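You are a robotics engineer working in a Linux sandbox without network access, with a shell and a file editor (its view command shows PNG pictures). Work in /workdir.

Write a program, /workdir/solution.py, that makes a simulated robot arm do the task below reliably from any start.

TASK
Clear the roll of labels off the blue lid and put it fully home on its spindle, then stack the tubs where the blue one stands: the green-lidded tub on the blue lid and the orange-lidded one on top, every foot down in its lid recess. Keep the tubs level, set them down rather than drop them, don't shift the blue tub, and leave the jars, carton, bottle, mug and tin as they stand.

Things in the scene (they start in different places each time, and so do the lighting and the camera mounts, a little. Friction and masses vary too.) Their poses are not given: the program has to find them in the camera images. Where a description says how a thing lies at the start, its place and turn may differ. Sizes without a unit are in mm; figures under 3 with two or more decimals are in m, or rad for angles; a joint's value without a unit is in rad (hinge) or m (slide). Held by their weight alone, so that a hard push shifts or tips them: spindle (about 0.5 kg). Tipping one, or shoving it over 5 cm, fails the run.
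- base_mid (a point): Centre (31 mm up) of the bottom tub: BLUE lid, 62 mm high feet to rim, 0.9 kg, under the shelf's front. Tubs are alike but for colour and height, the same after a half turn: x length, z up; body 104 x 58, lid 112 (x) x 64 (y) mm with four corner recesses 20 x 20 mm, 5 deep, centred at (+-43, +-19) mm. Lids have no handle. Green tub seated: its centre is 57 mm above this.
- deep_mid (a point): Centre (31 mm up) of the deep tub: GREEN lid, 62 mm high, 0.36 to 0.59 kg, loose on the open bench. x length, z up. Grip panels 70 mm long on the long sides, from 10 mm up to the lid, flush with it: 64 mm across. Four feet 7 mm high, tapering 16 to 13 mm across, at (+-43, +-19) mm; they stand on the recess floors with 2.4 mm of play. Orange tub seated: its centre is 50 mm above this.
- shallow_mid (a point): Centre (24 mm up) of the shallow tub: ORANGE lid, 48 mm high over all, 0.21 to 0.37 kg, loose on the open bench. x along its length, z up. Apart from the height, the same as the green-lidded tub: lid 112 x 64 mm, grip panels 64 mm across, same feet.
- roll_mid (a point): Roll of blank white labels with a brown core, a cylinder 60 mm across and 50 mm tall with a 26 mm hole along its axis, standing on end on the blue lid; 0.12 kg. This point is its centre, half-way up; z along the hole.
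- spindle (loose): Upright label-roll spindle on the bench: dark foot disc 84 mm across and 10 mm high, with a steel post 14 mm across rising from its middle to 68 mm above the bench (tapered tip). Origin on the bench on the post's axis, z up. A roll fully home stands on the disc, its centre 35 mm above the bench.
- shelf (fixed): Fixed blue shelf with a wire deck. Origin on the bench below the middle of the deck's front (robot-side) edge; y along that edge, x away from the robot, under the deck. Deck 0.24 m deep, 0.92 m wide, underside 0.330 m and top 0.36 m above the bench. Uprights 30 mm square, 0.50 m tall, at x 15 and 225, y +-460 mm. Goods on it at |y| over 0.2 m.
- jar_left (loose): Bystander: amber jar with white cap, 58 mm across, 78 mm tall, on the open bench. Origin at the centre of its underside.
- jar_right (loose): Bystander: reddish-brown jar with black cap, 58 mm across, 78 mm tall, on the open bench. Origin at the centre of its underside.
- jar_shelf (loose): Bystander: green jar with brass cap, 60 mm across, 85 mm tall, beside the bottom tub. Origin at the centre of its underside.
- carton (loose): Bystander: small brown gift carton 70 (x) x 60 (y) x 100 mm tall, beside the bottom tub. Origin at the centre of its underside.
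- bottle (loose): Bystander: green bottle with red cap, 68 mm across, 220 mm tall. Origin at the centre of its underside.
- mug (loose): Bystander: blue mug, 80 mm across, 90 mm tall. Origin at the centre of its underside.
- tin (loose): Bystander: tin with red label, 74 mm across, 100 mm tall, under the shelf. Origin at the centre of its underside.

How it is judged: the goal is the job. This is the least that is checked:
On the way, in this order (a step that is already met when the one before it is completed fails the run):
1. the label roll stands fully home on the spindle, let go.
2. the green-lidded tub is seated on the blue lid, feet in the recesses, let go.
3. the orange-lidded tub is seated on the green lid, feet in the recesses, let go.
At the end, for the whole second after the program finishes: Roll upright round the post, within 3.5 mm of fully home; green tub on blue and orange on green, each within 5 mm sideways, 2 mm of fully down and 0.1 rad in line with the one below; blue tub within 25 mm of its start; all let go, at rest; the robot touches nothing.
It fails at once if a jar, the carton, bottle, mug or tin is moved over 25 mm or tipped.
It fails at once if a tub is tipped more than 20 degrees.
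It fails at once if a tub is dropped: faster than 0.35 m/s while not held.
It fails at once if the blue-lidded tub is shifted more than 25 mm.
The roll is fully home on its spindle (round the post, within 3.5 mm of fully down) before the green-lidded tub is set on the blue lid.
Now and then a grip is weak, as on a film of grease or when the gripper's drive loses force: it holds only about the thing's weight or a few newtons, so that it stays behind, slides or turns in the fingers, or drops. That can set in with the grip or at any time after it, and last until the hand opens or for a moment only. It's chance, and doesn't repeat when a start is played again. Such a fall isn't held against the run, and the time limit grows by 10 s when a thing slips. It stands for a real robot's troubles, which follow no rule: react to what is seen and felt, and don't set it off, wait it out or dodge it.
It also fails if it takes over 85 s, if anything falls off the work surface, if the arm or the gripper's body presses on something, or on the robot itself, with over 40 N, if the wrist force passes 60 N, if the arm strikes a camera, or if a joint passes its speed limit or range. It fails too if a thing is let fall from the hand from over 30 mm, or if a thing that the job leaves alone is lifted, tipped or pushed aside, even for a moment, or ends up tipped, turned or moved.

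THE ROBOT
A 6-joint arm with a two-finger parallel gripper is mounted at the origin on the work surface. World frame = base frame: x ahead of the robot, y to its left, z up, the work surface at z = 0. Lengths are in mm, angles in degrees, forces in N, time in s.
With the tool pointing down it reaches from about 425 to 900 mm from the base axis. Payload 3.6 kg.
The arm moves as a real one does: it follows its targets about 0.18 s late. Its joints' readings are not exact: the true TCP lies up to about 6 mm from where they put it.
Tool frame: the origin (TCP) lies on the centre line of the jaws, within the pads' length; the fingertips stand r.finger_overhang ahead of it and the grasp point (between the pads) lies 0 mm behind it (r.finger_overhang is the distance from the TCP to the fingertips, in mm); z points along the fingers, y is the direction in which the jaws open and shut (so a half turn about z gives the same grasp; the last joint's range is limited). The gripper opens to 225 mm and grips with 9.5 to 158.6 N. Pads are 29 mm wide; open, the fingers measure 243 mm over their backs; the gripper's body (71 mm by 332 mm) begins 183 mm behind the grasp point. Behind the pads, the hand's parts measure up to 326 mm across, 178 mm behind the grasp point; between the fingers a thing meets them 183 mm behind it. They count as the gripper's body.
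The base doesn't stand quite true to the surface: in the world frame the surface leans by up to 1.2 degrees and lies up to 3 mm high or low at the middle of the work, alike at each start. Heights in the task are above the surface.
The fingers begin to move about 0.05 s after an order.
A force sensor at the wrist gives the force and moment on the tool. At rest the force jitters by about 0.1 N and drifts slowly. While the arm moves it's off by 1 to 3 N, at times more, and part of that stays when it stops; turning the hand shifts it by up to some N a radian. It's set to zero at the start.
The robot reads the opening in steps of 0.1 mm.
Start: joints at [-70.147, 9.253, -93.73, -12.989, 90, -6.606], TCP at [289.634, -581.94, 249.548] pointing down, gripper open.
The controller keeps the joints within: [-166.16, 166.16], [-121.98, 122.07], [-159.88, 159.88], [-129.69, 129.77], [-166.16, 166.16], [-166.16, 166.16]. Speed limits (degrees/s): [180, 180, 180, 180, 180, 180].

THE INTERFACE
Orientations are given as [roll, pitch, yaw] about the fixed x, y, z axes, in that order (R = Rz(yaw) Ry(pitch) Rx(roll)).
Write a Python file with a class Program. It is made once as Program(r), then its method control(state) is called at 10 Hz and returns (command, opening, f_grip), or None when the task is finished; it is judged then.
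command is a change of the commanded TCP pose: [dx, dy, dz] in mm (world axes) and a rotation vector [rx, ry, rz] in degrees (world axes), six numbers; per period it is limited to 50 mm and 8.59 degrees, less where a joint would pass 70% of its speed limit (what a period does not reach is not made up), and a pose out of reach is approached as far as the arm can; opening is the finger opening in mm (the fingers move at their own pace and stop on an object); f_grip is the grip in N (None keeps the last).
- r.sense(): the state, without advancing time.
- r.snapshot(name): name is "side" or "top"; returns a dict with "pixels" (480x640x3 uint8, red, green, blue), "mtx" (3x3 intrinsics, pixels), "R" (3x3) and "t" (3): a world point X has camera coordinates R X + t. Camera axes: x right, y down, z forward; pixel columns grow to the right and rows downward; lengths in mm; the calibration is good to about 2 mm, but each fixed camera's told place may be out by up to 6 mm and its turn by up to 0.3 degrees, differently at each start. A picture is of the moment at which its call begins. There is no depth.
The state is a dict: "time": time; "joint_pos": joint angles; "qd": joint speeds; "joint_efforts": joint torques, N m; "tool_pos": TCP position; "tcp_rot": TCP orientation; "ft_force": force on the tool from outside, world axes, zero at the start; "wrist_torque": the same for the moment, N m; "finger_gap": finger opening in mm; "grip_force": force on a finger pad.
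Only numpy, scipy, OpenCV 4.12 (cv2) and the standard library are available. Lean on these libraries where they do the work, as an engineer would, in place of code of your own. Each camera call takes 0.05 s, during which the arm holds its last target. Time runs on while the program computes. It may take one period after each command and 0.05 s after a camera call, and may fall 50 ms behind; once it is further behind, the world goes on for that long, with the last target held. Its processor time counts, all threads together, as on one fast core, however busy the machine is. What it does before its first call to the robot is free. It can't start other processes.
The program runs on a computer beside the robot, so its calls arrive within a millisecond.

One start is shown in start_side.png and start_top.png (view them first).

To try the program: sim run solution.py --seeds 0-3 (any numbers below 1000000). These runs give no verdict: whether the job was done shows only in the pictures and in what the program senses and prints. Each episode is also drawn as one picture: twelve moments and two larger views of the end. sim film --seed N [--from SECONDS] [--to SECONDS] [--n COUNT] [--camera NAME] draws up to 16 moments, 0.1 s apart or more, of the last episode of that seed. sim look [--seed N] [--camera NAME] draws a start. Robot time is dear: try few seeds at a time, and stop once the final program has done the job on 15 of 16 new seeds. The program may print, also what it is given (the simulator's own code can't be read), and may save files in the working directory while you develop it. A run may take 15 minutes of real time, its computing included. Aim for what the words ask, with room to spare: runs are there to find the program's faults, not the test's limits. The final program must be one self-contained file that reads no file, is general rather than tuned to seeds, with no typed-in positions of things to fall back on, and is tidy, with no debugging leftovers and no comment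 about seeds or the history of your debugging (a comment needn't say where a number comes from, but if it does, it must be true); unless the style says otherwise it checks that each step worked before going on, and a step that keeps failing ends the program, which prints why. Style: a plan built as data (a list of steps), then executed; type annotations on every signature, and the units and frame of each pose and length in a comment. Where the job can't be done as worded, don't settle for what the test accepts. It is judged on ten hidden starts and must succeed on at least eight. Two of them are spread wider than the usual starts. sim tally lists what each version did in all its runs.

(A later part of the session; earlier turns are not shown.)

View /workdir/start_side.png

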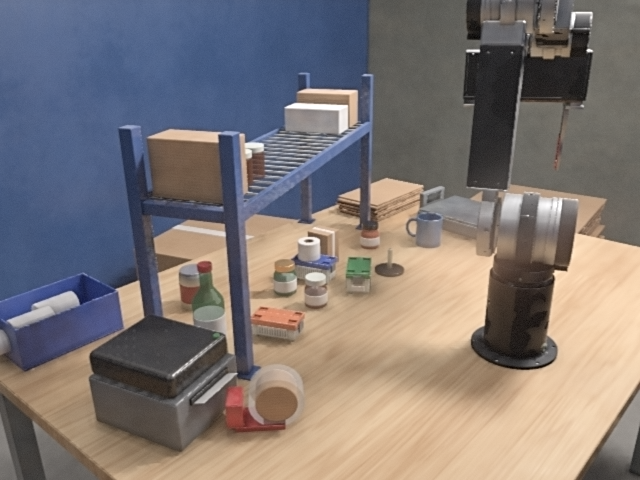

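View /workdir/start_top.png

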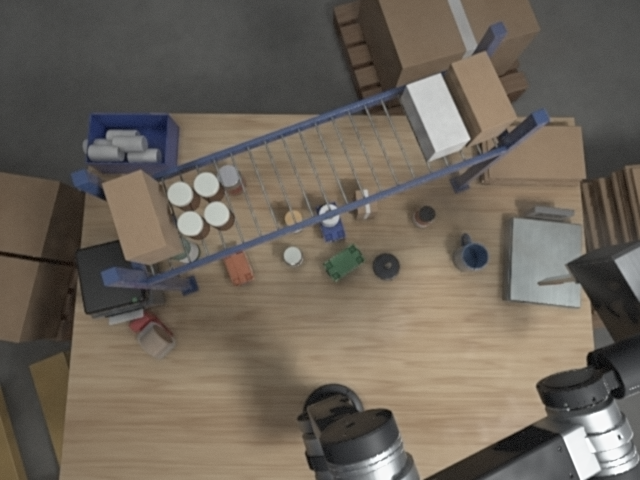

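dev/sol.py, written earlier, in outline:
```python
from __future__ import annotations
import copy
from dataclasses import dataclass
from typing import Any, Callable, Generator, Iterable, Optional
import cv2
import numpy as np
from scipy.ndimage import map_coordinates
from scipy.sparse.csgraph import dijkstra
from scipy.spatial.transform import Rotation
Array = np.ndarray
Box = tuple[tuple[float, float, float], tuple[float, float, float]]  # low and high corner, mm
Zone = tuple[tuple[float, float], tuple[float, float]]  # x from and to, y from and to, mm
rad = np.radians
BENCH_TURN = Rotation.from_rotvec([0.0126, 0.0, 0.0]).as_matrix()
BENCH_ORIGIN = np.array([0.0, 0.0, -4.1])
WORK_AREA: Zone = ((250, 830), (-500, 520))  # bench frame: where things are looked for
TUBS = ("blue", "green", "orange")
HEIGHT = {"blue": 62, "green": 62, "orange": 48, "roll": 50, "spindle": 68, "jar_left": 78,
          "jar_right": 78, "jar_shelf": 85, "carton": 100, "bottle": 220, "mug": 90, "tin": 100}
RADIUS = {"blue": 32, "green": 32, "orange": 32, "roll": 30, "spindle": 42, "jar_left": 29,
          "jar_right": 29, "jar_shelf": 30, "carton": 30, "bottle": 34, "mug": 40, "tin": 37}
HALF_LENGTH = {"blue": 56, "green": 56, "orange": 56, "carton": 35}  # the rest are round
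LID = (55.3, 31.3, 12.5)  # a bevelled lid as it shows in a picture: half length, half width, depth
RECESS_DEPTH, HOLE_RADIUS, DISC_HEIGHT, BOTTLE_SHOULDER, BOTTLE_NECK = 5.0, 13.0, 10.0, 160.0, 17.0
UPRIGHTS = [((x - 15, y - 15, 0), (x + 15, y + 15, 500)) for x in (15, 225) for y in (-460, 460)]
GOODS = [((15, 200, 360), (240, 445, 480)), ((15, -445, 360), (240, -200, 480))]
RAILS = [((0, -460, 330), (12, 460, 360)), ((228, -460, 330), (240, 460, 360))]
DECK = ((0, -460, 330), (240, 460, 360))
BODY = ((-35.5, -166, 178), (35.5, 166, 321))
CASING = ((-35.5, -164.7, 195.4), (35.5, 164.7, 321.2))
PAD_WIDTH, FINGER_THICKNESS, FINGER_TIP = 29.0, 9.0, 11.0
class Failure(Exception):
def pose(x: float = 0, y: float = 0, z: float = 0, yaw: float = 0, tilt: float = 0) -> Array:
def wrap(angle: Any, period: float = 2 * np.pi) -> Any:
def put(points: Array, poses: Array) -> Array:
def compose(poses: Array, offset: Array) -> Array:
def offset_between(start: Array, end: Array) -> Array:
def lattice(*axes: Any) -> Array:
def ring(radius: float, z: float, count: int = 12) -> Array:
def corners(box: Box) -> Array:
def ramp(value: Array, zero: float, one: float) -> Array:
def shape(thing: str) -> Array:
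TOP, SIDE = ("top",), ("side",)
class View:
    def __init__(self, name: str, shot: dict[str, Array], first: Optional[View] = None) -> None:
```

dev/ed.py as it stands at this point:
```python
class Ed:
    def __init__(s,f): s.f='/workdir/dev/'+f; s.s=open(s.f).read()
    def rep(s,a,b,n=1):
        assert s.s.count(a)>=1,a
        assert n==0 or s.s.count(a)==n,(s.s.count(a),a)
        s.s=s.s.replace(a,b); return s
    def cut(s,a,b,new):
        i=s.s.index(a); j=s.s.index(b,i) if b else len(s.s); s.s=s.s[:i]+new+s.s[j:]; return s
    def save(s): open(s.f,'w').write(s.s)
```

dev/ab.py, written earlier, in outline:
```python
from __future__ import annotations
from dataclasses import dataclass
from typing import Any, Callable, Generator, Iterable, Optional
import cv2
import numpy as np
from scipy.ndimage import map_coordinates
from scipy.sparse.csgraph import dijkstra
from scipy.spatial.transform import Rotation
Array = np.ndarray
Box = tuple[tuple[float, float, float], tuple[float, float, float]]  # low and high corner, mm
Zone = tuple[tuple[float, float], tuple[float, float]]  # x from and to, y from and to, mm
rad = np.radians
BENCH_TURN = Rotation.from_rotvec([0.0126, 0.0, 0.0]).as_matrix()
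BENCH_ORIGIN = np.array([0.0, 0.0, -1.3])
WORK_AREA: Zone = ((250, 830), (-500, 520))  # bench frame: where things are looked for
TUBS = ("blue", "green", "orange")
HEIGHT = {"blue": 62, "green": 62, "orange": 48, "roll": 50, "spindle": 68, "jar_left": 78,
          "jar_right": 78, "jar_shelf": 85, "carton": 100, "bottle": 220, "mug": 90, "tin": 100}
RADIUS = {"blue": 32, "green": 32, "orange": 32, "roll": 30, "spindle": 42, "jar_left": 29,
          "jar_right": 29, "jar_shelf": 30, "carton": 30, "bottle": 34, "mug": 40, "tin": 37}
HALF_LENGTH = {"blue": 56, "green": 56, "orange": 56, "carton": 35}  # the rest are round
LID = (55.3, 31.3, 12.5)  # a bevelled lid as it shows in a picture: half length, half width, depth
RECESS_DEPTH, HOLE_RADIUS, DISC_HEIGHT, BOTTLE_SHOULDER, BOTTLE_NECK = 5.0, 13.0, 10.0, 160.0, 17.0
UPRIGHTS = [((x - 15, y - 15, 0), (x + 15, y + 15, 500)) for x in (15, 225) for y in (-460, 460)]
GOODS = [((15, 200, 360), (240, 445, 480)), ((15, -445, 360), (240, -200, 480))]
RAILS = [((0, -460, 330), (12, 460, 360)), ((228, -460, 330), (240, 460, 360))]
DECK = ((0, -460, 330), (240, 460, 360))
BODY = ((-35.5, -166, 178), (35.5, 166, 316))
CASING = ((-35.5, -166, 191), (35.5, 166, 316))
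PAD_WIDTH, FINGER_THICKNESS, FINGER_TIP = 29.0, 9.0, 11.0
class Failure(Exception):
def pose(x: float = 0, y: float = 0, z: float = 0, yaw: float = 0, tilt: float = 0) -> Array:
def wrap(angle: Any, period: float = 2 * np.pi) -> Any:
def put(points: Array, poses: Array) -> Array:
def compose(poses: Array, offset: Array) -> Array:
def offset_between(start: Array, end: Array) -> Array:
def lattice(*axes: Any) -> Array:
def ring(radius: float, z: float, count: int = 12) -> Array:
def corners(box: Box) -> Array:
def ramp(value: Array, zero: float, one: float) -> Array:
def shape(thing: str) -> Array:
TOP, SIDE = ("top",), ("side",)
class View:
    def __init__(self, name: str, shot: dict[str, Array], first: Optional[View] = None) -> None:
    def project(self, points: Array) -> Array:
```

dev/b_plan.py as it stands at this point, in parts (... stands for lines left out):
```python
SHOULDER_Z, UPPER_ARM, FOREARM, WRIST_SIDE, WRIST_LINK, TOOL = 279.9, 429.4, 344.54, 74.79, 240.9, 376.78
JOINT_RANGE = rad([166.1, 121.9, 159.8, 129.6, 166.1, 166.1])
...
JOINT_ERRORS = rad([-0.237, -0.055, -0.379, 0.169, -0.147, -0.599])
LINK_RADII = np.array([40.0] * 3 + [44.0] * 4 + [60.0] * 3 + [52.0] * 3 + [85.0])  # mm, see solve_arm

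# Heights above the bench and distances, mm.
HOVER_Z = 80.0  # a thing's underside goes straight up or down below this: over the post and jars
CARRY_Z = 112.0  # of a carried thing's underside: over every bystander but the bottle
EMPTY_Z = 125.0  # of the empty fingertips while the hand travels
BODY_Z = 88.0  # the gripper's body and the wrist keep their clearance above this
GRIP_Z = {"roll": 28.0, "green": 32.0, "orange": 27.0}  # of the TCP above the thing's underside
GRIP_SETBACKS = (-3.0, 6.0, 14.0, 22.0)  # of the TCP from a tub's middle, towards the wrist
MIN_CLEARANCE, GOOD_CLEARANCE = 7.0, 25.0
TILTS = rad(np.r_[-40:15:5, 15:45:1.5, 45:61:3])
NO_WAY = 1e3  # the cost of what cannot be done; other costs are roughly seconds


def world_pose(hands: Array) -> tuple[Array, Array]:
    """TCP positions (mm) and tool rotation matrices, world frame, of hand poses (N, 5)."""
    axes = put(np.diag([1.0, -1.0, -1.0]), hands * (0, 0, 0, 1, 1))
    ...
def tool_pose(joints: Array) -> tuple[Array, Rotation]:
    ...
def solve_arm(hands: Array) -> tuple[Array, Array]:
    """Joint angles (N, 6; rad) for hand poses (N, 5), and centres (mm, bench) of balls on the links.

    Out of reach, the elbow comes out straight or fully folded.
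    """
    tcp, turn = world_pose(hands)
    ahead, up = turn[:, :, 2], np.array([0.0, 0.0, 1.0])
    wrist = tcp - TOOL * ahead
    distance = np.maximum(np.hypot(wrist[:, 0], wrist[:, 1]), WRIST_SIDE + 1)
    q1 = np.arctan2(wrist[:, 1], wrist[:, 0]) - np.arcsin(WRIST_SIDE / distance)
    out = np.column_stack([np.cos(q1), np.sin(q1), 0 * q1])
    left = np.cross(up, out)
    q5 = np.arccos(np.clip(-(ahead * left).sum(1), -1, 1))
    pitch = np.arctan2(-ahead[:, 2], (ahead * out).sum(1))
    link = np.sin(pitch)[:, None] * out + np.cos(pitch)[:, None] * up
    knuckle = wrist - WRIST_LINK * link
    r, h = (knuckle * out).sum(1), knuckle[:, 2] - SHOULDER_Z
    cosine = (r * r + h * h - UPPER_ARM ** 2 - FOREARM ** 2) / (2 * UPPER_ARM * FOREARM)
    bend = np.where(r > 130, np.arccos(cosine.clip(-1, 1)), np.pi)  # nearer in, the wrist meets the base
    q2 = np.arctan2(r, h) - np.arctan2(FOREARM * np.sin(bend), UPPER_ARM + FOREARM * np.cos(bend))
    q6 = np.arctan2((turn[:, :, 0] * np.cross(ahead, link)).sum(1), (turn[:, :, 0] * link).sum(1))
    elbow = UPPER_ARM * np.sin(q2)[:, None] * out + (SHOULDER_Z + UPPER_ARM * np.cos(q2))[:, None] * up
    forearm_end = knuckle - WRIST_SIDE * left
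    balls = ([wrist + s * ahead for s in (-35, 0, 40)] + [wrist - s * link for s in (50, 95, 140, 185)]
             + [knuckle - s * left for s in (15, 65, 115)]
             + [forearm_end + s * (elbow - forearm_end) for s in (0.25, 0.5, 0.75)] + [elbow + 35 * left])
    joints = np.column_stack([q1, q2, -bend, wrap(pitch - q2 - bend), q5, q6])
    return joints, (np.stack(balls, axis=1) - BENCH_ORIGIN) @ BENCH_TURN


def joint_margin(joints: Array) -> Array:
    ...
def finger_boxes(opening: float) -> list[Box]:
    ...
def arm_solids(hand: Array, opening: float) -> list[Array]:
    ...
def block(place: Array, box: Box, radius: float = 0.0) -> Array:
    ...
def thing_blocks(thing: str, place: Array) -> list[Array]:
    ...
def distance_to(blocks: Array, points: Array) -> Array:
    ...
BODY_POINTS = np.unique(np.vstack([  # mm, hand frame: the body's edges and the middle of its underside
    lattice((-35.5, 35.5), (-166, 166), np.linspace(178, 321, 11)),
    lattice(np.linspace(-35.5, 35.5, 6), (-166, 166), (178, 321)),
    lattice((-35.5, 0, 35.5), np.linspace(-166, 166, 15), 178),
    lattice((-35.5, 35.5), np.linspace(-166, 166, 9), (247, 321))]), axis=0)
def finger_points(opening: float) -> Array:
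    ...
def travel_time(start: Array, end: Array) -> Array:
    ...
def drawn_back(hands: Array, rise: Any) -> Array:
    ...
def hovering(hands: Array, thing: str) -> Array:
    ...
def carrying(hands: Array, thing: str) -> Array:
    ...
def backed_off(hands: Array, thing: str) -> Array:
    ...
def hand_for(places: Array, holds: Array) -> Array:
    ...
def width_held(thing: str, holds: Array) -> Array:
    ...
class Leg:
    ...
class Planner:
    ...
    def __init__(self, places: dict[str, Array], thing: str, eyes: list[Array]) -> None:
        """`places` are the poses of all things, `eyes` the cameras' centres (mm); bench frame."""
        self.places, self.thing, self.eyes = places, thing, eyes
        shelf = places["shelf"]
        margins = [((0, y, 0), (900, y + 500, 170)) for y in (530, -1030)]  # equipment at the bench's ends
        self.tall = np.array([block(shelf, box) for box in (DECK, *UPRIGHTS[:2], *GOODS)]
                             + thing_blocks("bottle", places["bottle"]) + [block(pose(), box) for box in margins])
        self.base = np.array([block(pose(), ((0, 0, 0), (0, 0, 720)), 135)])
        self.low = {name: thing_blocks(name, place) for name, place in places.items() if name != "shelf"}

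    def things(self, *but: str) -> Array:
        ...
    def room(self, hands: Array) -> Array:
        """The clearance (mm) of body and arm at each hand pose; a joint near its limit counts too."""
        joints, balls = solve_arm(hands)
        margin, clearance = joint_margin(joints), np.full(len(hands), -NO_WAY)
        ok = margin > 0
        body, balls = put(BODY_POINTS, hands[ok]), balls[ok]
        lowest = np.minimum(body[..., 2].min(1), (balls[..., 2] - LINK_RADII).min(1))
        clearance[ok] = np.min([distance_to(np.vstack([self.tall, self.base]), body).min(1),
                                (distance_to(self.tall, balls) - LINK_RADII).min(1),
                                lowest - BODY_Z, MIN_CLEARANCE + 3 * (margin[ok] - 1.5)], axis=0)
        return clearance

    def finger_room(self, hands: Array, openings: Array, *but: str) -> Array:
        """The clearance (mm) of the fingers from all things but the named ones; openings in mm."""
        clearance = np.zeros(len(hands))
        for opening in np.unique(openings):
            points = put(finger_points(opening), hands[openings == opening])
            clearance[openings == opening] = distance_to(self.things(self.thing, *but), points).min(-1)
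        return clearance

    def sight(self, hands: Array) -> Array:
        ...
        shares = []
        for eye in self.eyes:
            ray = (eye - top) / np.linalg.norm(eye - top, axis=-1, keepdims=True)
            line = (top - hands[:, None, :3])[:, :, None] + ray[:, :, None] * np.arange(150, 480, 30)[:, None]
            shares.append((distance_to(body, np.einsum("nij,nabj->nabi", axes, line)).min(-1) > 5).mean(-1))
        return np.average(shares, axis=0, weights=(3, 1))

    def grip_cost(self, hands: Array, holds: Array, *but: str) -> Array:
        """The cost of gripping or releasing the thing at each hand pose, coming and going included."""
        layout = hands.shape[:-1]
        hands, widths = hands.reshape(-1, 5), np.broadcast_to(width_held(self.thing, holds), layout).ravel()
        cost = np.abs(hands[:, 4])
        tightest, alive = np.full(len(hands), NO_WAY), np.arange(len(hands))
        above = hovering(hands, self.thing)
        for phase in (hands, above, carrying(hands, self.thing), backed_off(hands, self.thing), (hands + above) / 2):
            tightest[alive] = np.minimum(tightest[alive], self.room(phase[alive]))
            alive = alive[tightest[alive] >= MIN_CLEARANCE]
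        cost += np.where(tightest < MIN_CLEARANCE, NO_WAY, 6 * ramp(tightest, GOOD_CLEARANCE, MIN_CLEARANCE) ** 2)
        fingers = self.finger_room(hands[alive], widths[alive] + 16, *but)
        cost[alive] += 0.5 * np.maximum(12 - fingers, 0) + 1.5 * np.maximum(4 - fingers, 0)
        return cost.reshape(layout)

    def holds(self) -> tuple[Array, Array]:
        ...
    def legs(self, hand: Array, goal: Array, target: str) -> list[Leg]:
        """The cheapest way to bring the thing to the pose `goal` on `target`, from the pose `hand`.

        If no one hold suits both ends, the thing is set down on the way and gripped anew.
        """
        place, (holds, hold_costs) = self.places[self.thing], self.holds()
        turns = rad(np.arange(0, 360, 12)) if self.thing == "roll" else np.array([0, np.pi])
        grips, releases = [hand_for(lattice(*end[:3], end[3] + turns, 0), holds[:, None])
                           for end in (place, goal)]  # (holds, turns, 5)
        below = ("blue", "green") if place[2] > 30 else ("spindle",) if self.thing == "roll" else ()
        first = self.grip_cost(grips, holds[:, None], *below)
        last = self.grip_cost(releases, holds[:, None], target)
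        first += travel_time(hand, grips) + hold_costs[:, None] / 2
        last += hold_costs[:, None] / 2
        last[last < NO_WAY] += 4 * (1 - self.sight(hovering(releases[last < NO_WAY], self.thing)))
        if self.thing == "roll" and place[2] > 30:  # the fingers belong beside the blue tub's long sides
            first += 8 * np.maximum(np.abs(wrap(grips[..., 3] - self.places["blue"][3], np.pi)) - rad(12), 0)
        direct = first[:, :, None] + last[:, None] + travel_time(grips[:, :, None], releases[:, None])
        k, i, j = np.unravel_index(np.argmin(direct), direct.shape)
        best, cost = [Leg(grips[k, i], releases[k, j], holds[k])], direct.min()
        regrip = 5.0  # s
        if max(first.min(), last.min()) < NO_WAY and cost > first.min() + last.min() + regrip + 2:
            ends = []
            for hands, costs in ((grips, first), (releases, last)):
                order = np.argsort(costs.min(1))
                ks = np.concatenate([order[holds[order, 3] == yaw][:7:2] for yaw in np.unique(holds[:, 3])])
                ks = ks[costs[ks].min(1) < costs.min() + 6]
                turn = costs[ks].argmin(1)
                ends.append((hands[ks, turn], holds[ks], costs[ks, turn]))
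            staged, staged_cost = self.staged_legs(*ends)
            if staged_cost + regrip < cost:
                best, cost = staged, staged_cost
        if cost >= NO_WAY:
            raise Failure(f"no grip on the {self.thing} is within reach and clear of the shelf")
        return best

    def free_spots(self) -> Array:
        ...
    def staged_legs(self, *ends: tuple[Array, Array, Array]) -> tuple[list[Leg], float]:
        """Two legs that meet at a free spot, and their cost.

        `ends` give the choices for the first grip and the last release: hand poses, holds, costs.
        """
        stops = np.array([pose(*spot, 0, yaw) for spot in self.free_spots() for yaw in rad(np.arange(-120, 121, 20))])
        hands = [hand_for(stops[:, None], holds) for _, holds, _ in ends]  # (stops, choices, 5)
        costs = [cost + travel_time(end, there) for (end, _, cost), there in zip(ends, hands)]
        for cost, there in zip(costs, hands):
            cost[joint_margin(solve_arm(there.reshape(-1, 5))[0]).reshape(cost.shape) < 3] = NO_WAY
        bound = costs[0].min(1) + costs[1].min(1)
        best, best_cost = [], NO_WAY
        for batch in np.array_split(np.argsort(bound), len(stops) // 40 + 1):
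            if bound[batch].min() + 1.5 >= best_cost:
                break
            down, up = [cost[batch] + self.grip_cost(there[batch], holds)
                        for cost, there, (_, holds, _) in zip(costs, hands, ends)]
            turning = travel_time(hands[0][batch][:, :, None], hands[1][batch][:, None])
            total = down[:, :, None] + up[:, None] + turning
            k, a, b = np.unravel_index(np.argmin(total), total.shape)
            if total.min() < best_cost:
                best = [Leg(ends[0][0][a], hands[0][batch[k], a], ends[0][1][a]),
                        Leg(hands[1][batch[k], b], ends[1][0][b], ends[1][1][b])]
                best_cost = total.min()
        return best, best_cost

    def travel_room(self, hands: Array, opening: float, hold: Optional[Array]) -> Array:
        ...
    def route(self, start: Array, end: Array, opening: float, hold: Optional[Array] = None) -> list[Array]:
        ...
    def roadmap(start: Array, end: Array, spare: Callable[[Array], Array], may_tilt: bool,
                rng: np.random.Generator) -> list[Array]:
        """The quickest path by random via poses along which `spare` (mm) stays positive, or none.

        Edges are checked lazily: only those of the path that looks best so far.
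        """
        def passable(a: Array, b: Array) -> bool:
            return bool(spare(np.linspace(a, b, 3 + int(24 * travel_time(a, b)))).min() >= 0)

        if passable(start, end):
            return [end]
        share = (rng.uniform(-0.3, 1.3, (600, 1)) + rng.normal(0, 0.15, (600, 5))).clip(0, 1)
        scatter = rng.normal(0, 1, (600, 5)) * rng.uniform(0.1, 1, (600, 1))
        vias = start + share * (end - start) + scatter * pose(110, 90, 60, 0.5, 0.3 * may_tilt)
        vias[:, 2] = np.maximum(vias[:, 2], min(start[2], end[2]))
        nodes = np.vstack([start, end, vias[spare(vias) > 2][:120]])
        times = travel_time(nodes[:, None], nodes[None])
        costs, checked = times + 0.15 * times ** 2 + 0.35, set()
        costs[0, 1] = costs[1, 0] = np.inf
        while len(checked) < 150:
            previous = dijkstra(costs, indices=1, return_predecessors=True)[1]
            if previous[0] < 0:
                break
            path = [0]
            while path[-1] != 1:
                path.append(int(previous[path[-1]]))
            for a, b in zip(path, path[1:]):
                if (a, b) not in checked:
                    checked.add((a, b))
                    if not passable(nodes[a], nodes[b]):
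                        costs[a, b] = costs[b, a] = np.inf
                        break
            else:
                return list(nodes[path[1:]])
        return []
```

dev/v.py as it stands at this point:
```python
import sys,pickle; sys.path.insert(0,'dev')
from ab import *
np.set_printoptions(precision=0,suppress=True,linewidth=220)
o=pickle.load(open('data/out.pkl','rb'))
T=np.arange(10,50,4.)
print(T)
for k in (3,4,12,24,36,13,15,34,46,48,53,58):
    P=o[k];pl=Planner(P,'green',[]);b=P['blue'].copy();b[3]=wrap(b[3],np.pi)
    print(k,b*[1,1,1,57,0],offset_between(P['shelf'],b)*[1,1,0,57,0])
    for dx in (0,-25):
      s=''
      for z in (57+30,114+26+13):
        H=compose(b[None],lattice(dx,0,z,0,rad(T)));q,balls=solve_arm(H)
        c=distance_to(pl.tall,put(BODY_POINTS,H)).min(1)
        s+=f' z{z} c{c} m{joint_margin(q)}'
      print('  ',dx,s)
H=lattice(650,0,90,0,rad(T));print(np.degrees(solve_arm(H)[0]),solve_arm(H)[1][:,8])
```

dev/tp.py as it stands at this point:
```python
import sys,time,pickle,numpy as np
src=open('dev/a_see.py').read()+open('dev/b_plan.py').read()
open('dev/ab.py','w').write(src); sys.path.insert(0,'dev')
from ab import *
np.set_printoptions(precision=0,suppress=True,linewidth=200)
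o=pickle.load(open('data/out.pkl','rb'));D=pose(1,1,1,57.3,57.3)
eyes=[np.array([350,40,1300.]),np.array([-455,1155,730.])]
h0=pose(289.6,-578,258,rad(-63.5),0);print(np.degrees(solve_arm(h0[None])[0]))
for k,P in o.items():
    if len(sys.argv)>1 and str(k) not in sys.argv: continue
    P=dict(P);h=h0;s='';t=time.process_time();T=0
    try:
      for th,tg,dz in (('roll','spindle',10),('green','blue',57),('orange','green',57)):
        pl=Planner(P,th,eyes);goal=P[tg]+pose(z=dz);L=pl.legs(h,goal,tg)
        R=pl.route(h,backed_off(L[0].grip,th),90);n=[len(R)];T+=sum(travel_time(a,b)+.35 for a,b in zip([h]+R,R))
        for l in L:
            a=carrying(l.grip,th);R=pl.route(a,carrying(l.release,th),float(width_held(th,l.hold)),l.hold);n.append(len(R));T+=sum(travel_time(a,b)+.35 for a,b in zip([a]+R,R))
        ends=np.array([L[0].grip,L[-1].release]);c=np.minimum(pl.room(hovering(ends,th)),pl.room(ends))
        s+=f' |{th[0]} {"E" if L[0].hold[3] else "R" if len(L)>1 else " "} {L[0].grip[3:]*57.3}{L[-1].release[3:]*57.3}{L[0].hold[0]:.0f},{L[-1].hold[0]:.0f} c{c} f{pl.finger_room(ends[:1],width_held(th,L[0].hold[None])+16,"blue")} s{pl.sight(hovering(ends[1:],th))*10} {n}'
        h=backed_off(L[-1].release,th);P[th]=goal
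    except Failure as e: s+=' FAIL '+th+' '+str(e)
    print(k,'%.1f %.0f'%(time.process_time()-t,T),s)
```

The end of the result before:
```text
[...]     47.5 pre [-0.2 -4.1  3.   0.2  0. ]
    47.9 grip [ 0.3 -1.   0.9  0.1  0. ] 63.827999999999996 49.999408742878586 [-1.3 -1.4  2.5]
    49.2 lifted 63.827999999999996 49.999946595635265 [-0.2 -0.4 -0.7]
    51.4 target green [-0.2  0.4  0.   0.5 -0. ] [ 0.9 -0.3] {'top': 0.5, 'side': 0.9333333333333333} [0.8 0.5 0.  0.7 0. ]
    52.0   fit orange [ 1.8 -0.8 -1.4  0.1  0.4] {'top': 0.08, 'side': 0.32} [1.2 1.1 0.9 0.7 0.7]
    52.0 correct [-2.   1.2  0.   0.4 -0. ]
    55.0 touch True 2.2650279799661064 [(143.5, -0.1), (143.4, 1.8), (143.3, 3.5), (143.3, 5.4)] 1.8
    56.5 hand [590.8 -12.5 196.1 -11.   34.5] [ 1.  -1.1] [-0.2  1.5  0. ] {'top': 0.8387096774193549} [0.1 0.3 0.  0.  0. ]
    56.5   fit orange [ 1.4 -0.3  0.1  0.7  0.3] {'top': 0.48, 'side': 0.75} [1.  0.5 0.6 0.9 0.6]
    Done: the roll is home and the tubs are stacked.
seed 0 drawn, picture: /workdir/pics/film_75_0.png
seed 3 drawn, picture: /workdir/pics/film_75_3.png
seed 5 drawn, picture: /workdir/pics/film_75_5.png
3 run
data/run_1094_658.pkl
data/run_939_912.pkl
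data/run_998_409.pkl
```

```bash
cd /workdir; cat > dev/vr.py <<'E'
import sys,pickle,glob; sys.path.insert(0,'dev')
from sol import *
def views(vs):
    o=[]
    for n,shot,sh,wood,hid in vs:
        class F: pass
        f=F();f.shift=sh;f.wood=wood;v=View(n,shot,f);v.hidden=np.unpackbits(hid).reshape(480,640);o.append(v)
    return o
def tiles(rec):
    k,th,vs,place,sh=rec;T=[]
    for v in views(vs):
        p,n=outline(v,th,place);uv=v.project(put(p,place))+(sh if v.name=='side' else 0);c=uv.mean(0).astype(int)-28
        im=v.shot['pixels'][...,::-1].copy()
        im=cv2.resize(im[c[1]:c[1]+56,c[0]:c[0]+56],None,fx=6,fy=6,interpolation=cv2.INTER_CUBIC)
        im=cv2.convertScaleAbs(im,alpha=130/im.mean())
        h=cv2.resize(v.hidden[c[1]:c[1]+56,c[0]:c[0]+56],None,fx=6,fy=6,interpolation=0)
        cv2.drawContours(im,cv2.findContours(h,cv2.RETR_LIST,1)[0],-1,(255,0,255))
        for q in (uv-c+.5)*6-.5: cv2.circle(im,tuple(q.round().astype(int)),1,(0,255,255))
        cv2.putText(im,k+th,(3,14),0,.5,(0,0,255));T.append(im)
    return T
if __name__=='__main__':
    T=[]
    for f in sys.argv[1:]:
        for rec in pickle.load(open(f,'rb')): T+=tiles(rec)
    T+=[T[0]*0]*(-len(T)%6)
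    cv2.imwrite('dev/z.png',np.vstack([np.hstack(T[i:i+6]) for i in range(0,len(T),6)]))
E
ls -lat data/run*; for f in data/run*; do python3 -c "import sys,pickle;sys.path.insert(0,'dev');print(len(pickle.load(open('$f','rb'))))"; done; python3 dev/vr.py $(ls -S data/run* | head -2)
```

View /workdir/dev/z.png

```text
-rw-r--r-- 1 agent agent 16366898 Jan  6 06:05 data/run_1094_658.pkl
-rw-r--r-- 1 agent agent 17288853 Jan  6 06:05 data/run_939_912.pkl
-rw-r--r-- 1 agent agent  5763156 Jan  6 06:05 data/run_998_409.pkl
9
9
3
```

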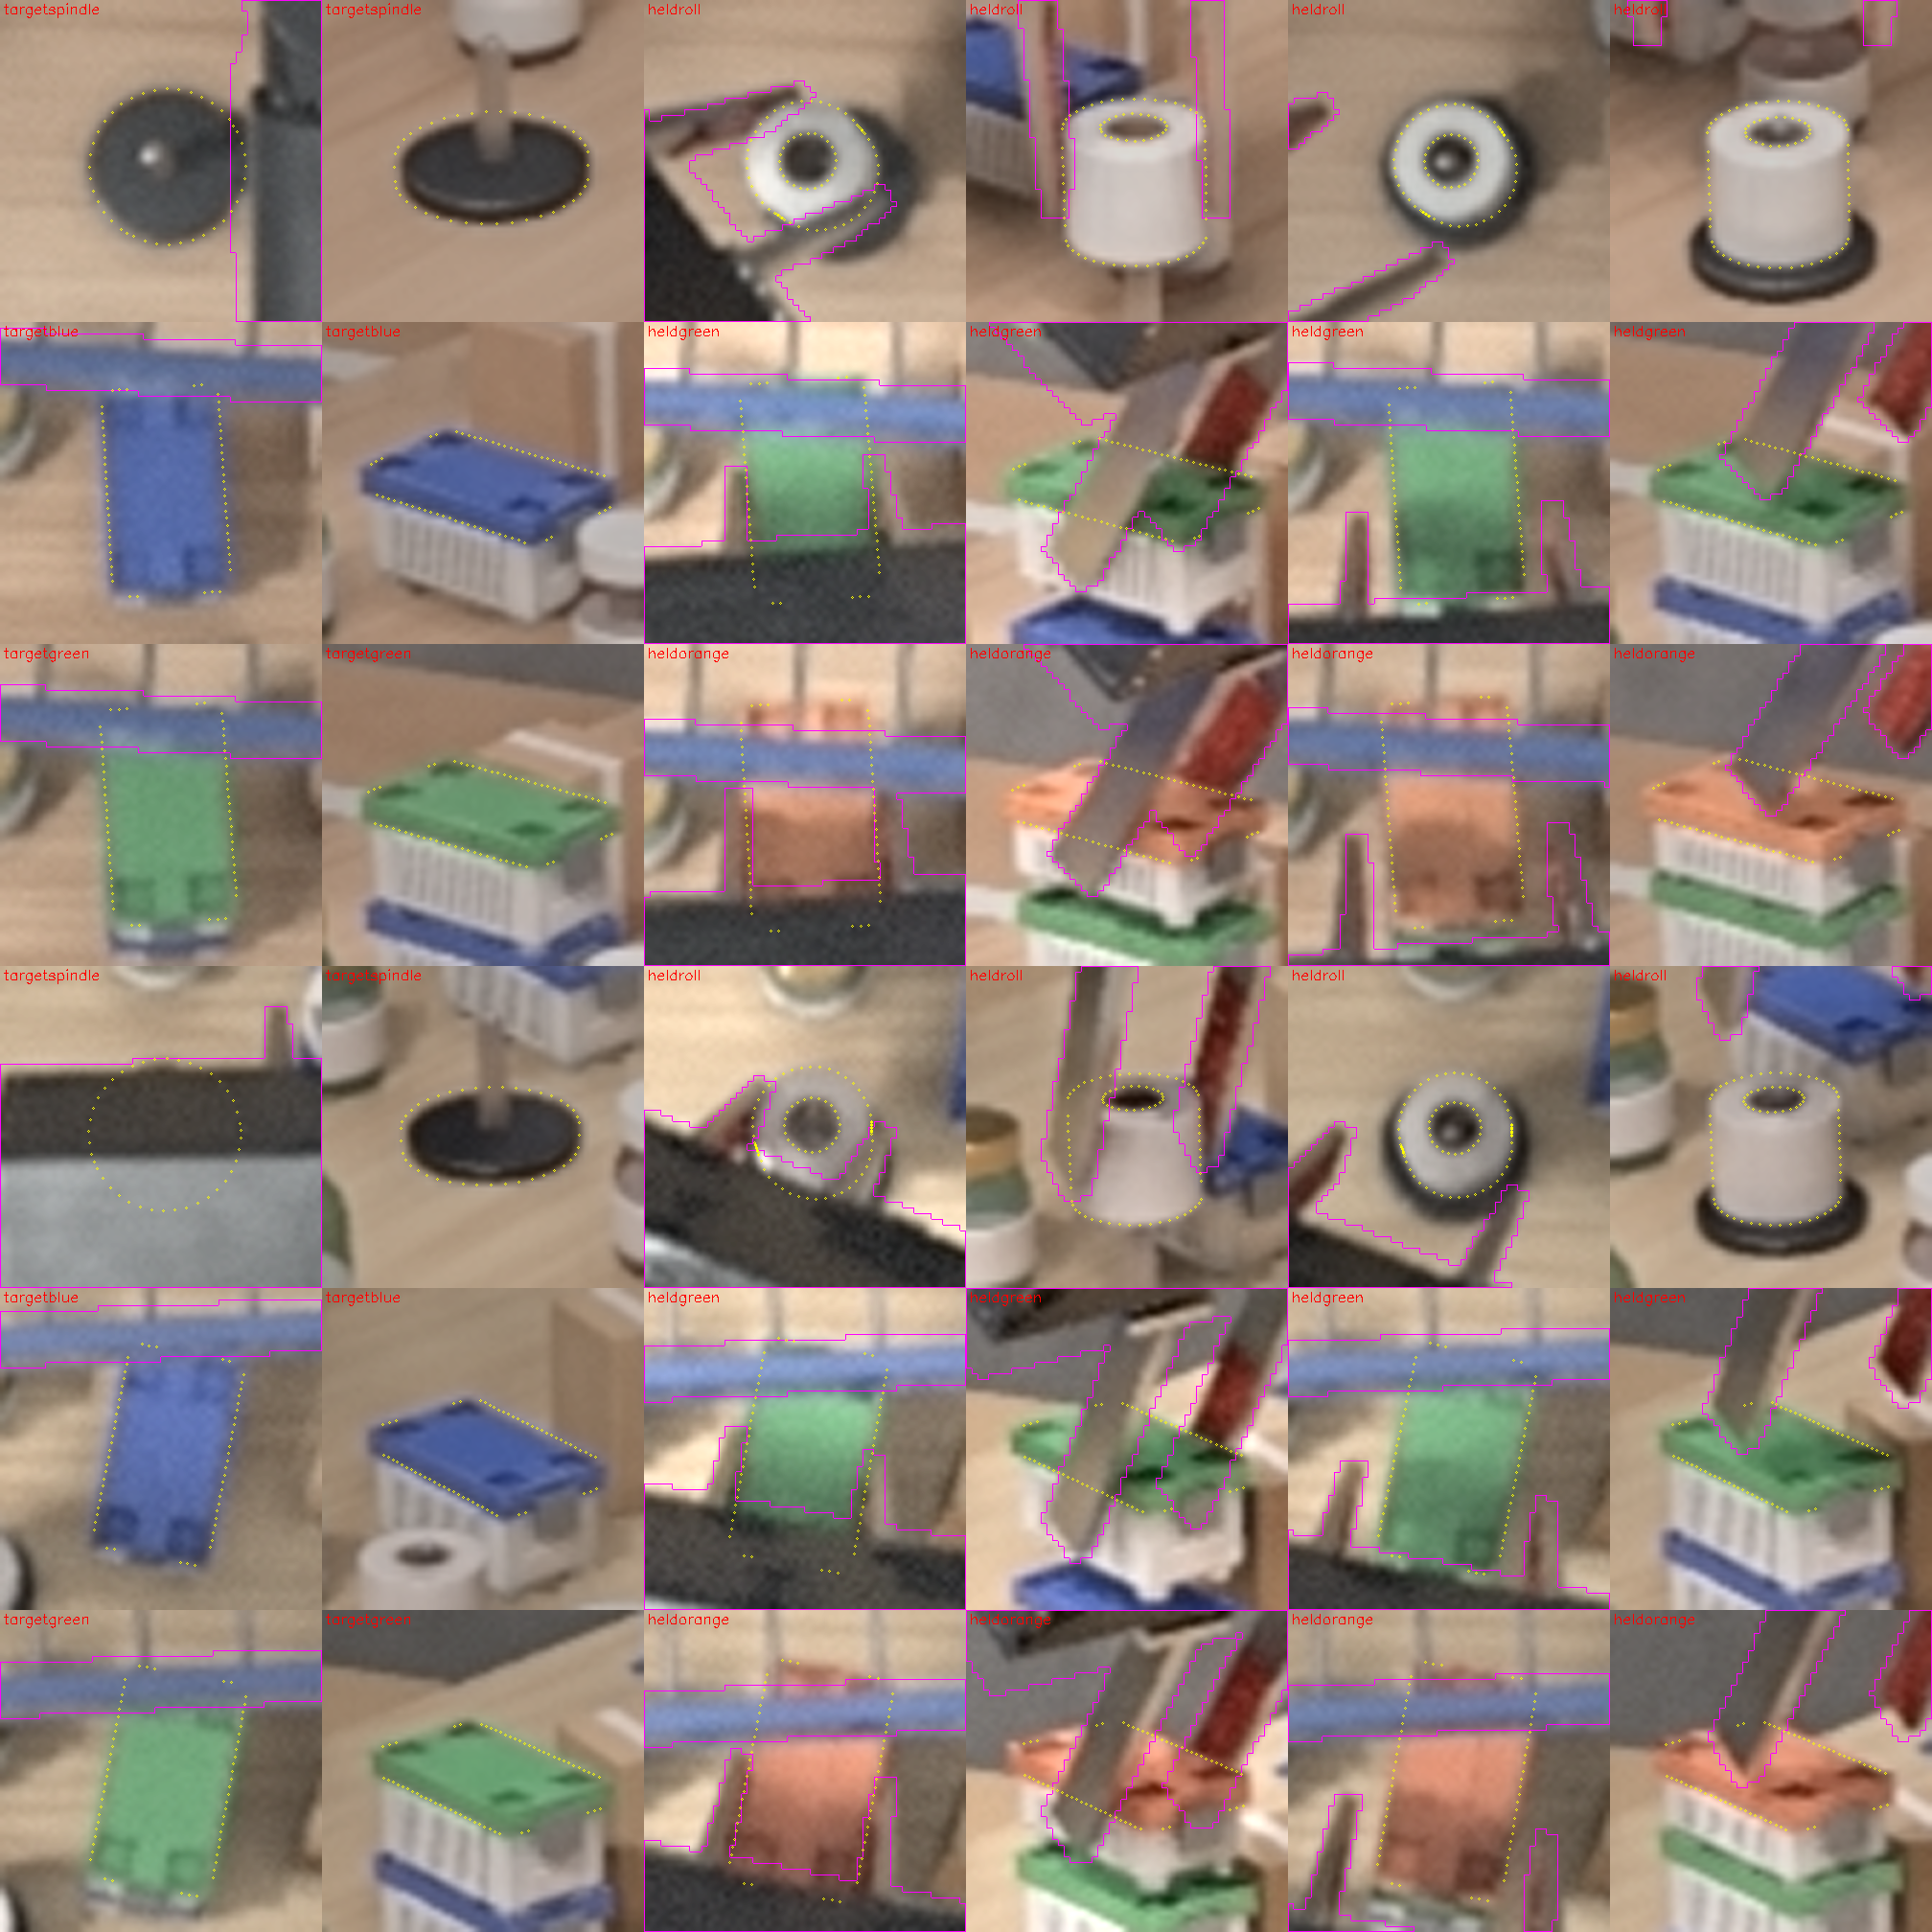

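```bash
cd /workdir; python3 - <<'E'
import sys; sys.path.insert(0,'dev')
from ed import Ed
e=Ed('b_plan.py')
e.rep('np.where(r > 130, np.arccos(cosine.clip(-1, 1)), np.pi)  # nearer in, the wrist meets the base','np.arccos(cosine.clip(-1, 1))')
e.rep('''                                lowest - BODY_Z,''','''                                distance_to(self.column, balls[:, 7:10]).min(1) - LINK_RADII[7],
                                lowest - BODY_Z,''')
e.rep('''        self.low = {''','''        self.column = np.array([block(pose(), ((0, 0, 0), (0, 0, SHOULDER_Z)), 62)])
        self.low = {''')
e.rep('''        vias[:, 2] = np.maximum(vias[:, 2], min(start[2], end[2]))
''','''        vias[::3, :2] *= rng.uniform(0.55, 1, (200, 1))  # there is room nearer to the base
        vias[:, 2] = np.maximum(vias[:, 2], min(start[2], end[2]))
''')
e.save()
E
export OMP_NUM_THREADS=1 OPENBLAS_NUM_THREADS=1; python3 dev/tv.py | grep -i cannot; python3 dev/tp.py | grep FAIL
cat > dev/v.py <<'E'
import sys,pickle; sys.path.insert(0,'dev')
from ab import *
np.set_printoptions(precision=0,suppress=True,linewidth=220)
o=pickle.load(open('data/out.pkl','rb'));D=pose(1,1,1,57.3,57.3)
for k,P in o.items():
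  for th,end,nm in [(t,P[t],'pick') for t in ('roll','green','orange')]+[('roll',P['spindle']+pose(z=10),'put'),('green',P['blue']+pose(z=57),'put'),('orange',P['blue']+pose(z=114),'put')]:
    pl=Planner(P,th,[]);holds,_=pl.holds();turns = rad(np.arange(0, 360, 12)) if th == "roll" else np.array([0, np.pi])
    H=hand_for(lattice(*end[:3], end[3] + turns, 0), holds[:, None]).reshape(-1,5)
    R=np.array([pl.room(x) for x in (H,H+pose(z=12),hovering(H,th),carrying(H,th),backed_off(H,th))])
    if R.min(0).max()<11:
        print(k,th,nm,end*D,offset_between(P['shelf'],end)*D)
        for n in (2,3,5):
            i=R[:n].min(0).argmax();print('    ',R[:,i],H[i]*D,holds[i//len(turns)]*D)
E
python3 dev/v.py
```

```text
11 1.3 2  FAIL roll no clear route for the hand
13 1.4 7  |r   [-7. 24.][29. 24.]0,0 c[24. 27.] f[31.] s[8.] [2, 1] FAIL green no clear route for the hand
15 0.1 6  |r R [ 2. 23.][2. 0.]0,-0 c[25. 39.] f[48.] s[2.] [1, 2, 1] FAIL green no grip on the green is within reach and clear of the shelf
18 0.3 8  |r   [-16.  21.][-18.  21.]0,0 c[26. 21.] f[37.] s[10.] [2, 1] |g R [-80.  54.][-18.  32.]6,-3 c[20. 38.] f[27.] s[10.] [1, 1, 1] FAIL orange no grip on the orange is within reach and clear of the shelf
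27 0.2 9  |r   [ 2. 26.][-59.  26.]0,0 c[27. 23.] f[32.] s[10.] [1, 1] |g R [-42.  15.][-9. 32.]-3,-3 c[28. 22.] f[14.] s[10.] [1, 2, 2] FAIL orange no grip on the orange is within reach and clear of the shelf
32 0.1 4  |r   [-3. 23.][22. 23.]0,0 c[29. 29.] f[17.] s[10.] [1, 1] FAIL green no grip on the green is within reach and clear of the shelf
34 0.0 0  FAIL roll no grip on the roll is within reach and clear of the shelf
35 1.6 10  |r   [ 3. 23.][ 3. 23.]0,0 c[24. 27.] f[38.] s[10.] [1, 1] |g E [ 5. 10.][16. 35.]-4,-3 c[36. 37.] f[47.] s[10.] [1, 1, 1] FAIL orange no clear route for the hand
38 1.4 0  FAIL roll no clear route for the hand
46 0.2 4  |r   [-13.  26.][-10.  26.]0,0 c[21. 16.] f[30.] s[9.] [2, 2] FAIL green no grip on the green is within reach and clear of the shelf
49 1.2 9  |r   [-14.  21.][-51.  21.]0,0 c[26. 33.] f[31.] s[10.] [2, 1] |g R [-27.   5.][-13.  24.]-3,-3 c[24. 26.] f[20.] s[8.] [1, 1, 2] FAIL orange no grip on the orange is within reach and clear of the shelf
54 1.7 6  |r   [-9. 23.][-23.  23.]0,0 c[25. 24.] f[39.] s[10.] [2, 1] FAIL green no clear route for the hand
58 0.1 3  |r   [26. 27.][49. 27.]0,0 c[25. 26.] f[30.] s[10.] [1, 1] FAIL green no grip on the green is within reach and clear of the shelf
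11 orange pick [455.  65.  -0.  59.   0.] [-79.  62.  -0.  39.   0.]
     [13. 16.  4.  5. 21.] [ 447.   53.   27. -121.  -15.] [-14.   0. -27.   0.  15.]
     [11. 15. 10. 11. 27.] [ 443.   46.   27. -121.  -15.] [-22.   0. -27.   0.  15.]
     [11. 15. 10. 11. 27.] [ 443.   46.   27. -121.  -15.] [-22.   0. -27.   0.  15.]
15 green pick [596. 291.  -0.  13.  -0.] [ 74. 311.  -0.  11.  -0.]
     [ 1.  1.  0.  0. 17.] [574. 286.  32.  13.  26.] [ 22.   0. -32.   0. -26.]
     [0. 0. 0. 0. 0.] [599. 291.  32.  13.  21.] [ -3.   0. -32.   0. -21.]
     [0. 0. 0. 0. 0.] [599. 291.  32.  13.  21.] [ -3.   0. -32.   0. -21.]
18 orange pick [ 479. -219.   -0.  -47.    0.] [  27. -332.   -0.  -30.    0.]
     [0. 0. 0. 0. 0.] [ 481. -221.   27.  133.  -20.] [  3.   0. -27.   0.  20.]
     [0. 0. 0. 0. 0.] [ 481. -221.   27.  133.  -20.] [  3.   0. -27.   0.  20.]
     [0. 0. 0. 0. 0.] [ 481. -221.   27.  133.  -20.] [  3.   0. -27.   0.  20.]
27 orange pick [ 600. -299.    0.   39.    0.] [ -39. -278.    0.   38.    0.]
     [ 6.  6.  6. 24. 80.] [ 589. -307.   27. -141.  -35.] [-14.   0. -27.   0.  35.]
     [ 6.  6.  6. 24. 80.] [ 589. -307.   27. -141.  -35.] [-14.   0. -27.   0.  35.]
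     [ 6.  6.  6. 24. 80.] [ 589. -307.   27. -141.  -35.] [-14.   0. -27.   0.  35.]
32 green pick [609. 303.  -0. -37.  -0.] [-41. 306.  -0. -35.  -0.]
     [13. 10.  0.  0.  2.] [620. 317.  32.  53.  38.] [-18.   0. -32. -90. -38.]
     [ 6.  6.  6. 21. 64.] [598. 311.  32. -37.  29.] [ 14.   0. -32.   0. -29.]
     [ 6.  6.  6. 21. 64.] [598. 311.  32. -37.  29.] [ 14.   0. -32.   0. -29.]
34 roll put [466. 214.  10.  15.  -0.] [-11. 275.  10.   0.  -0.]
     [39. 39.  0.  0.  0.] [466. 214.  38.  87.  48.] [  0.   0. -28.   0. -48.]
     [17. 29. 17.  0.  0.] [466. 214.  38.  87.  57.] [  0.   0. -28.   0. -57.]
     [ 3.  4. 15.  7. 29.] [466. 214.  38.  75.  60.] [  0.   0. -28.   0. -60.]
38 orange pick [ 536. -320.    0.   42.    0.] [  83. -304.    0.   59.    0.]
     [0. 0. 3. 0. 6.] [ 539. -318.   27.   42.   44.] [ -3.   0. -27.   0. -44.]
     [0. 0. 3. 0. 6.] [ 539. -318.   27.   42.   44.] [ -3.   0. -27.   0. -44.]
     [0. 0. 3. 0. 6.] [ 539. -318.   27.   42.   44.] [ -3.   0. -27.   0. -44.]
46 green pick [431. -29.  -0.  30.  -0.] [-94. -50.  -0.  40.  -0.]
     [3. 3. 0. 0. 5.] [ 426.  -32.   32. -150.  -10.] [ -6.   0. -32.   0.  10.]
     [0. 0. 0. 0. 0.] [428. -31.  32.  30. -10.] [  3.   0. -32.   0.  10.]
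     [0. 0. 0. 0. 0.] [428. -31.  32.  30. -10.] [  3.   0. -32.   0.  10.]
49 orange pick [ 495. -280.    0.  -78.   -0.] [  28. -287.    0.  -64.   -0.]
     [14. 15.  0.  0.  0.] [ 491. -259.   27.  -78.   38.] [ 22.   0. -27.   0. -38.]
     [20.  8.  0.  0.  0.] [ 496. -283.   27.  102.  -35.] [  3.   0. -27.   0.  35.]
     [20.  8.  0.  0.  0.] [ 496. -283.   27.  102.  -35.] [  3.   0. -27.   0.  35.]
54 green pick [451. -59.   0. -86.  -0.] [ -70. -112.    0.  -75.   -0.]
     [37. 45.  0.  0.  0.] [451. -62.  32. -86.  48.] [ -3.   0. -32.   0. -48.]
     [11. 23. 13.  0.  0.] [451. -62.  32. -86.  57.] [ -3.   0. -32.   0. -57.]
     [10. 13. 24. 24. 37.] [ 455.  -59.   32. -176.  -10.] [  4.   0. -32. -90.  10.]
56 orange pick [ 577. -368.    0.   47.   -0.] [ -65. -359.    0.   48.   -0.]
     [35. 32.  7.  7. 36.] [ 583. -373.   27.  -43.   29.] [ -8.   0. -27. -90. -29.]
     [23. 29. 11. 11. 42.] [ 583. -374.   27.  -43.   30.] [ -9.   0. -27. -90. -30.]
     [23. 29. 11. 11. 42.] [ 583. -374.   27.  -43.   30.] [ -9.   0. -27. -90. -30.]
58 green pick [443. 357.  -0. -43.  -0.] [-20. 361.  -0. -56.  -0.]
     [ 1.  2.  2. 13. 53.] [427. 372.  32. -43.  29.] [ 22.   0. -32.   0. -29.]
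     [ 1.  2.  2. 13. 53.] [427. 372.  32. -43.  29.] [ 22.   0. -32.   0. -29.]
     [ 1.  2.  2. 13. 53.] [427. 372.  32. -43.  29.] [ 22.   0. -32.   0. -29.]
```

```bash
cd /workdir; cat > dev/v.py <<'E'
import sys,pickle; sys.path.insert(0,'dev')
from ab import *
np.set_printoptions(precision=0,suppress=True,linewidth=220)
o=pickle.load(open('data/out.pkl','rb'));D=pose(1,1,1,57.3,57.3)
T=rad(np.arange(-60,61,2.))
for k,th in ((11,'orange'),(15,'green'),(18,'orange'),(27,'orange'),(32,'green'),(38,'orange'),(46,'green'),(49,'orange'),(54,'green'),(56,'orange'),(58,'green')):
    P=o[k];pl=Planner(P,th,[]);end=P[th];s=''
    for nm,sb,sk in (('base',22,0),('sb38',38,0),('sk12',22,12),('sk24',22,24),('both12',38,12),('both24',38,24)):
        holds=np.vstack([lattice(np.linspace(-sb,sb,7),0,-GRIP_Z[th],rad(np.unique([-sk,0,sk])),T),lattice(np.linspace(-sb/1.5,sb/1.5,3),0,-GRIP_Z[th],rad(90+np.unique([-sk/2,0,sk/2])),T)])
        H=hand_for(lattice(*end[:3], end[3] + np.array([0,np.pi]), 0), holds[:, None]).reshape(-1,5)
        R=np.array([pl.room(x) for x in (H,H+pose(z=12),hovering(H,th),carrying(H,th),backed_off(H,th))])
        s+=' %s %.0f/%.0f'%(nm,R.min(0).max(),R[:2].min(0).max())
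    print(k,s)
E
OMP_NUM_THREADS=1 python3 dev/v.py
```

```text
11  base 10/14 sb38 14/17 sk12 32/32 sk24 31/42 both12 34/34 both24 32/46
15  base 0/1 sb38 0/2 sk12 0/1 sk24 0/14 both12 1/2 both24 0/14
18  base 0/0 sb38 5/5 sk12 10/10 sk24 13/15 both12 15/15 both24 19/19
27  base 6/6 sb38 6/6 sk12 24/24 sk24 43/43 both12 26/26 both24 45/45
32  base 6/9 sb38 7/11 sk12 19/19 sk24 29/29 both12 18/19 both24 29/29
38  base 0/0 sb38 0/0 sk12 0/0 sk24 0/5 both12 0/0 both24 0/4
46  base 0/5 sb38 6/6 sk12 14/15 sk24 27/27 both12 17/17 both24 29/29
49  base 4/11 sb38 8/14 sk12 9/22 sk24 4/11 both12 14/26 both24 8/14
54  base 20/37 sb38 23/37 sk12 30/37 sk24 39/39 both12 33/37 both24 38/39
56  base 20/37 sb38 22/40 sk12 32/49 sk24 44/59 both12 37/55 both24 51/62
58  base 0/4 sb38 6/9 sk12 3/14 sk24 14/23 both12 10/15 both24 19/23
```

```bash
cd /workdir; python3 - <<'E'
import sys; sys.path.insert(0,'dev')
from ed import Ed
e=Ed('b_plan.py')
e.rep('GRIP_SETBACKS = (-3.0, 6.0, 14.0, 22.0)','GRIP_SETBACKS = (-3.0, 6.0, 14.0, 22.0, 32.0)')
e.rep('MIN_CLEARANCE, GOOD_CLEARANCE = 7.0, 25.0','MIN_CLEARANCE, GOOD_CLEARANCE = 6.0, 25.0')
e.rep('TILTS = rad(np.r_[-40:15:5, 15:45:1.5, 45:61:3])','''TILTS = rad(np.r_[-45:15:5, 15:45:1.5, 45:61:3])
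SKEWS = rad([0, -10, 10, -19, 19])  # a tub gripped this far askew is straightened by the jaws''')
e.rep('''    def finger_room(self, hands: Array, openings: Array, *but: str) -> Array:''','''    def width_at(self, hands: Array, holds: Array) -> Array:
        """The opening (mm) at which the fingers just pass the thing as it stands, maybe askew."""
        skew = np.abs(wrap(self.places[self.thing][3] - hands[..., 3] - holds[..., 3], np.pi)) * (self.thing in TUBS)
        return np.round(width_held(self.thing, holds) / np.cos(skew) + 2 * (np.abs(holds[..., 0]) + 35) * np.tan(skew))

    def finger_room(self, hands: Array, openings: Array, *but: str) -> Array:''')
e.rep('''def grip_cost(self, hands: Array, holds: Array, *but: str) -> Array:
        """The cost of gripping or releasing the thing at each hand pose, coming and going included."""''','''def grip_cost(self, hands: Array, widths: Array, *but: str) -> Array:
        """The cost of gripping or releasing a width (mm) at each hand pose, with coming and going."""''')
e.rep('np.broadcast_to(width_held(self.thing, holds), layout)','np.broadcast_to(widths, layout)')
e.rep('self.grip_cost(there[batch], holds)','self.grip_cost(there[batch], width_held(self.thing, holds))')
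e.cut('        grips, releases = [hand_for','        last += hold_costs','''        below = ("blue", "green") if place[2] > 30 else ("spindle",) if self.thing == "roll" else ()
        releases = hand_for(lattice(*goal[:3], goal[3] + turns, 0), holds[:, None])  # (holds, turns, 5)
        last = self.grip_cost(releases, width_held(self.thing, holds[:, None]), target)
        for count in (1, len(SKEWS)):
            skews = np.repeat(SKEWS[:count], len(turns))
            grips = hand_for(lattice(*place[:3], place[3] + np.tile(turns, count) + skews, 0), holds[:, None])
            first = self.grip_cost(grips, self.width_at(grips, holds[:, None]), *below)
            first += hold_costs[:, None] / 2 + 20 * np.abs(skews)
            if first.min() < 6 or place[2] > 30 or self.thing == "roll":
                break
        first += travel_time(hand, grips)
''')
e.rep('''        last += hold_costs[:, None] / 2
''','''        last += hold_costs[:, None] / 2
''')
e.cut('''        times = travel_time(nodes''','''        while len(checked)''','''        times = travel_time(nodes[:, None], nodes[None])
        costs, checked = times + 0.15 * times ** 2 + 0.35, set()
        for k in (0, 1):  # most edges that fail do so near an end, where room is tight
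            trials = nodes[k] + np.array([0.04, 0.12, 0.25, 0.5])[:, None, None] * (nodes - nodes[k])
            blocked = spare(trials.reshape(-1, 5)).reshape(4, -1).min(0) < 0
            costs[k, blocked] = costs[blocked, k] = np.inf
''')
e.save()
e=Ed('tp.py'); e.rep("except Failure as e: s+=","except Failure as e: s+=f' {h*D} {L[0].grip*D} '+").save()
E
export OMP_NUM_THREADS=1 OPENBLAS_NUM_THREADS=1; python3 dev/tp.py > /tmp/o; grep FAIL /tmp/o; awk '$2>0.7' /tmp/o | grep -v FAIL
```

```text
11 1.4 2  [ 290. -578.  258.  -64.    0.] [603.  -1.  90.  22.  32.]  FAIL roll no clear route for the hand
13 1.5 7  |r   [-7. 24.][17. 24.]0,0 c[24. 23.] f[31.] s[8.] [2, 1] [463. 298. 143.  17.  24.] [ 511. -172.   32.   38.   44.]  FAIL green no clear route for the hand
15 0.2 6  |r R [ 2. 23.][2. 0.]0,-0 c[25. 39.] f[48.] s[2.] [1, 2, 1] [453.  71. 143.   2.   0.] [563. -67.  90.   2.  23.]  FAIL green no grip on the green is within reach and clear of the shelf
18 0.3 8  |r   [-16.  21.][-18.  21.]0,0 c[26. 21.] f[37.] s[10.] [2, 1] |g R [-80.  54.][-18.  32.]6,-3 c[20. 37.] f[27.] s[10.] [1, 1, 1] [553. 148. 151. -18.  32.] [467.  50.  32. -80.  54.]  FAIL orange no grip on the orange is within reach and clear of the shelf
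34 0.0 0  [ 290. -578.  258.  -64.    0.] [398. 226.  27. -70.   0.]  FAIL roll no grip on the roll is within reach and clear of the shelf
38 1.4 0  [ 290. -578.  258.  -64.    0.] [558.  -9.  90. -17.  20.]  FAIL roll no clear route for the hand
49 0.9 9  |r   [-14.  21.][-51.  21.]0,0 c[26. 33.] f[31.] s[10.] [2, 1] |g R [-27.   5.][-13.  24.]-3,-3 c[24. 25.] f[20.] s[8.] [1, 1, 2] [543.  30. 151. -13.  24.] [445. -67.  32. -27.   5.]  FAIL orange no grip on the orange is within reach and clear of the shelf
[[-70.  10. -93. -12.  90.  -7.]]
```

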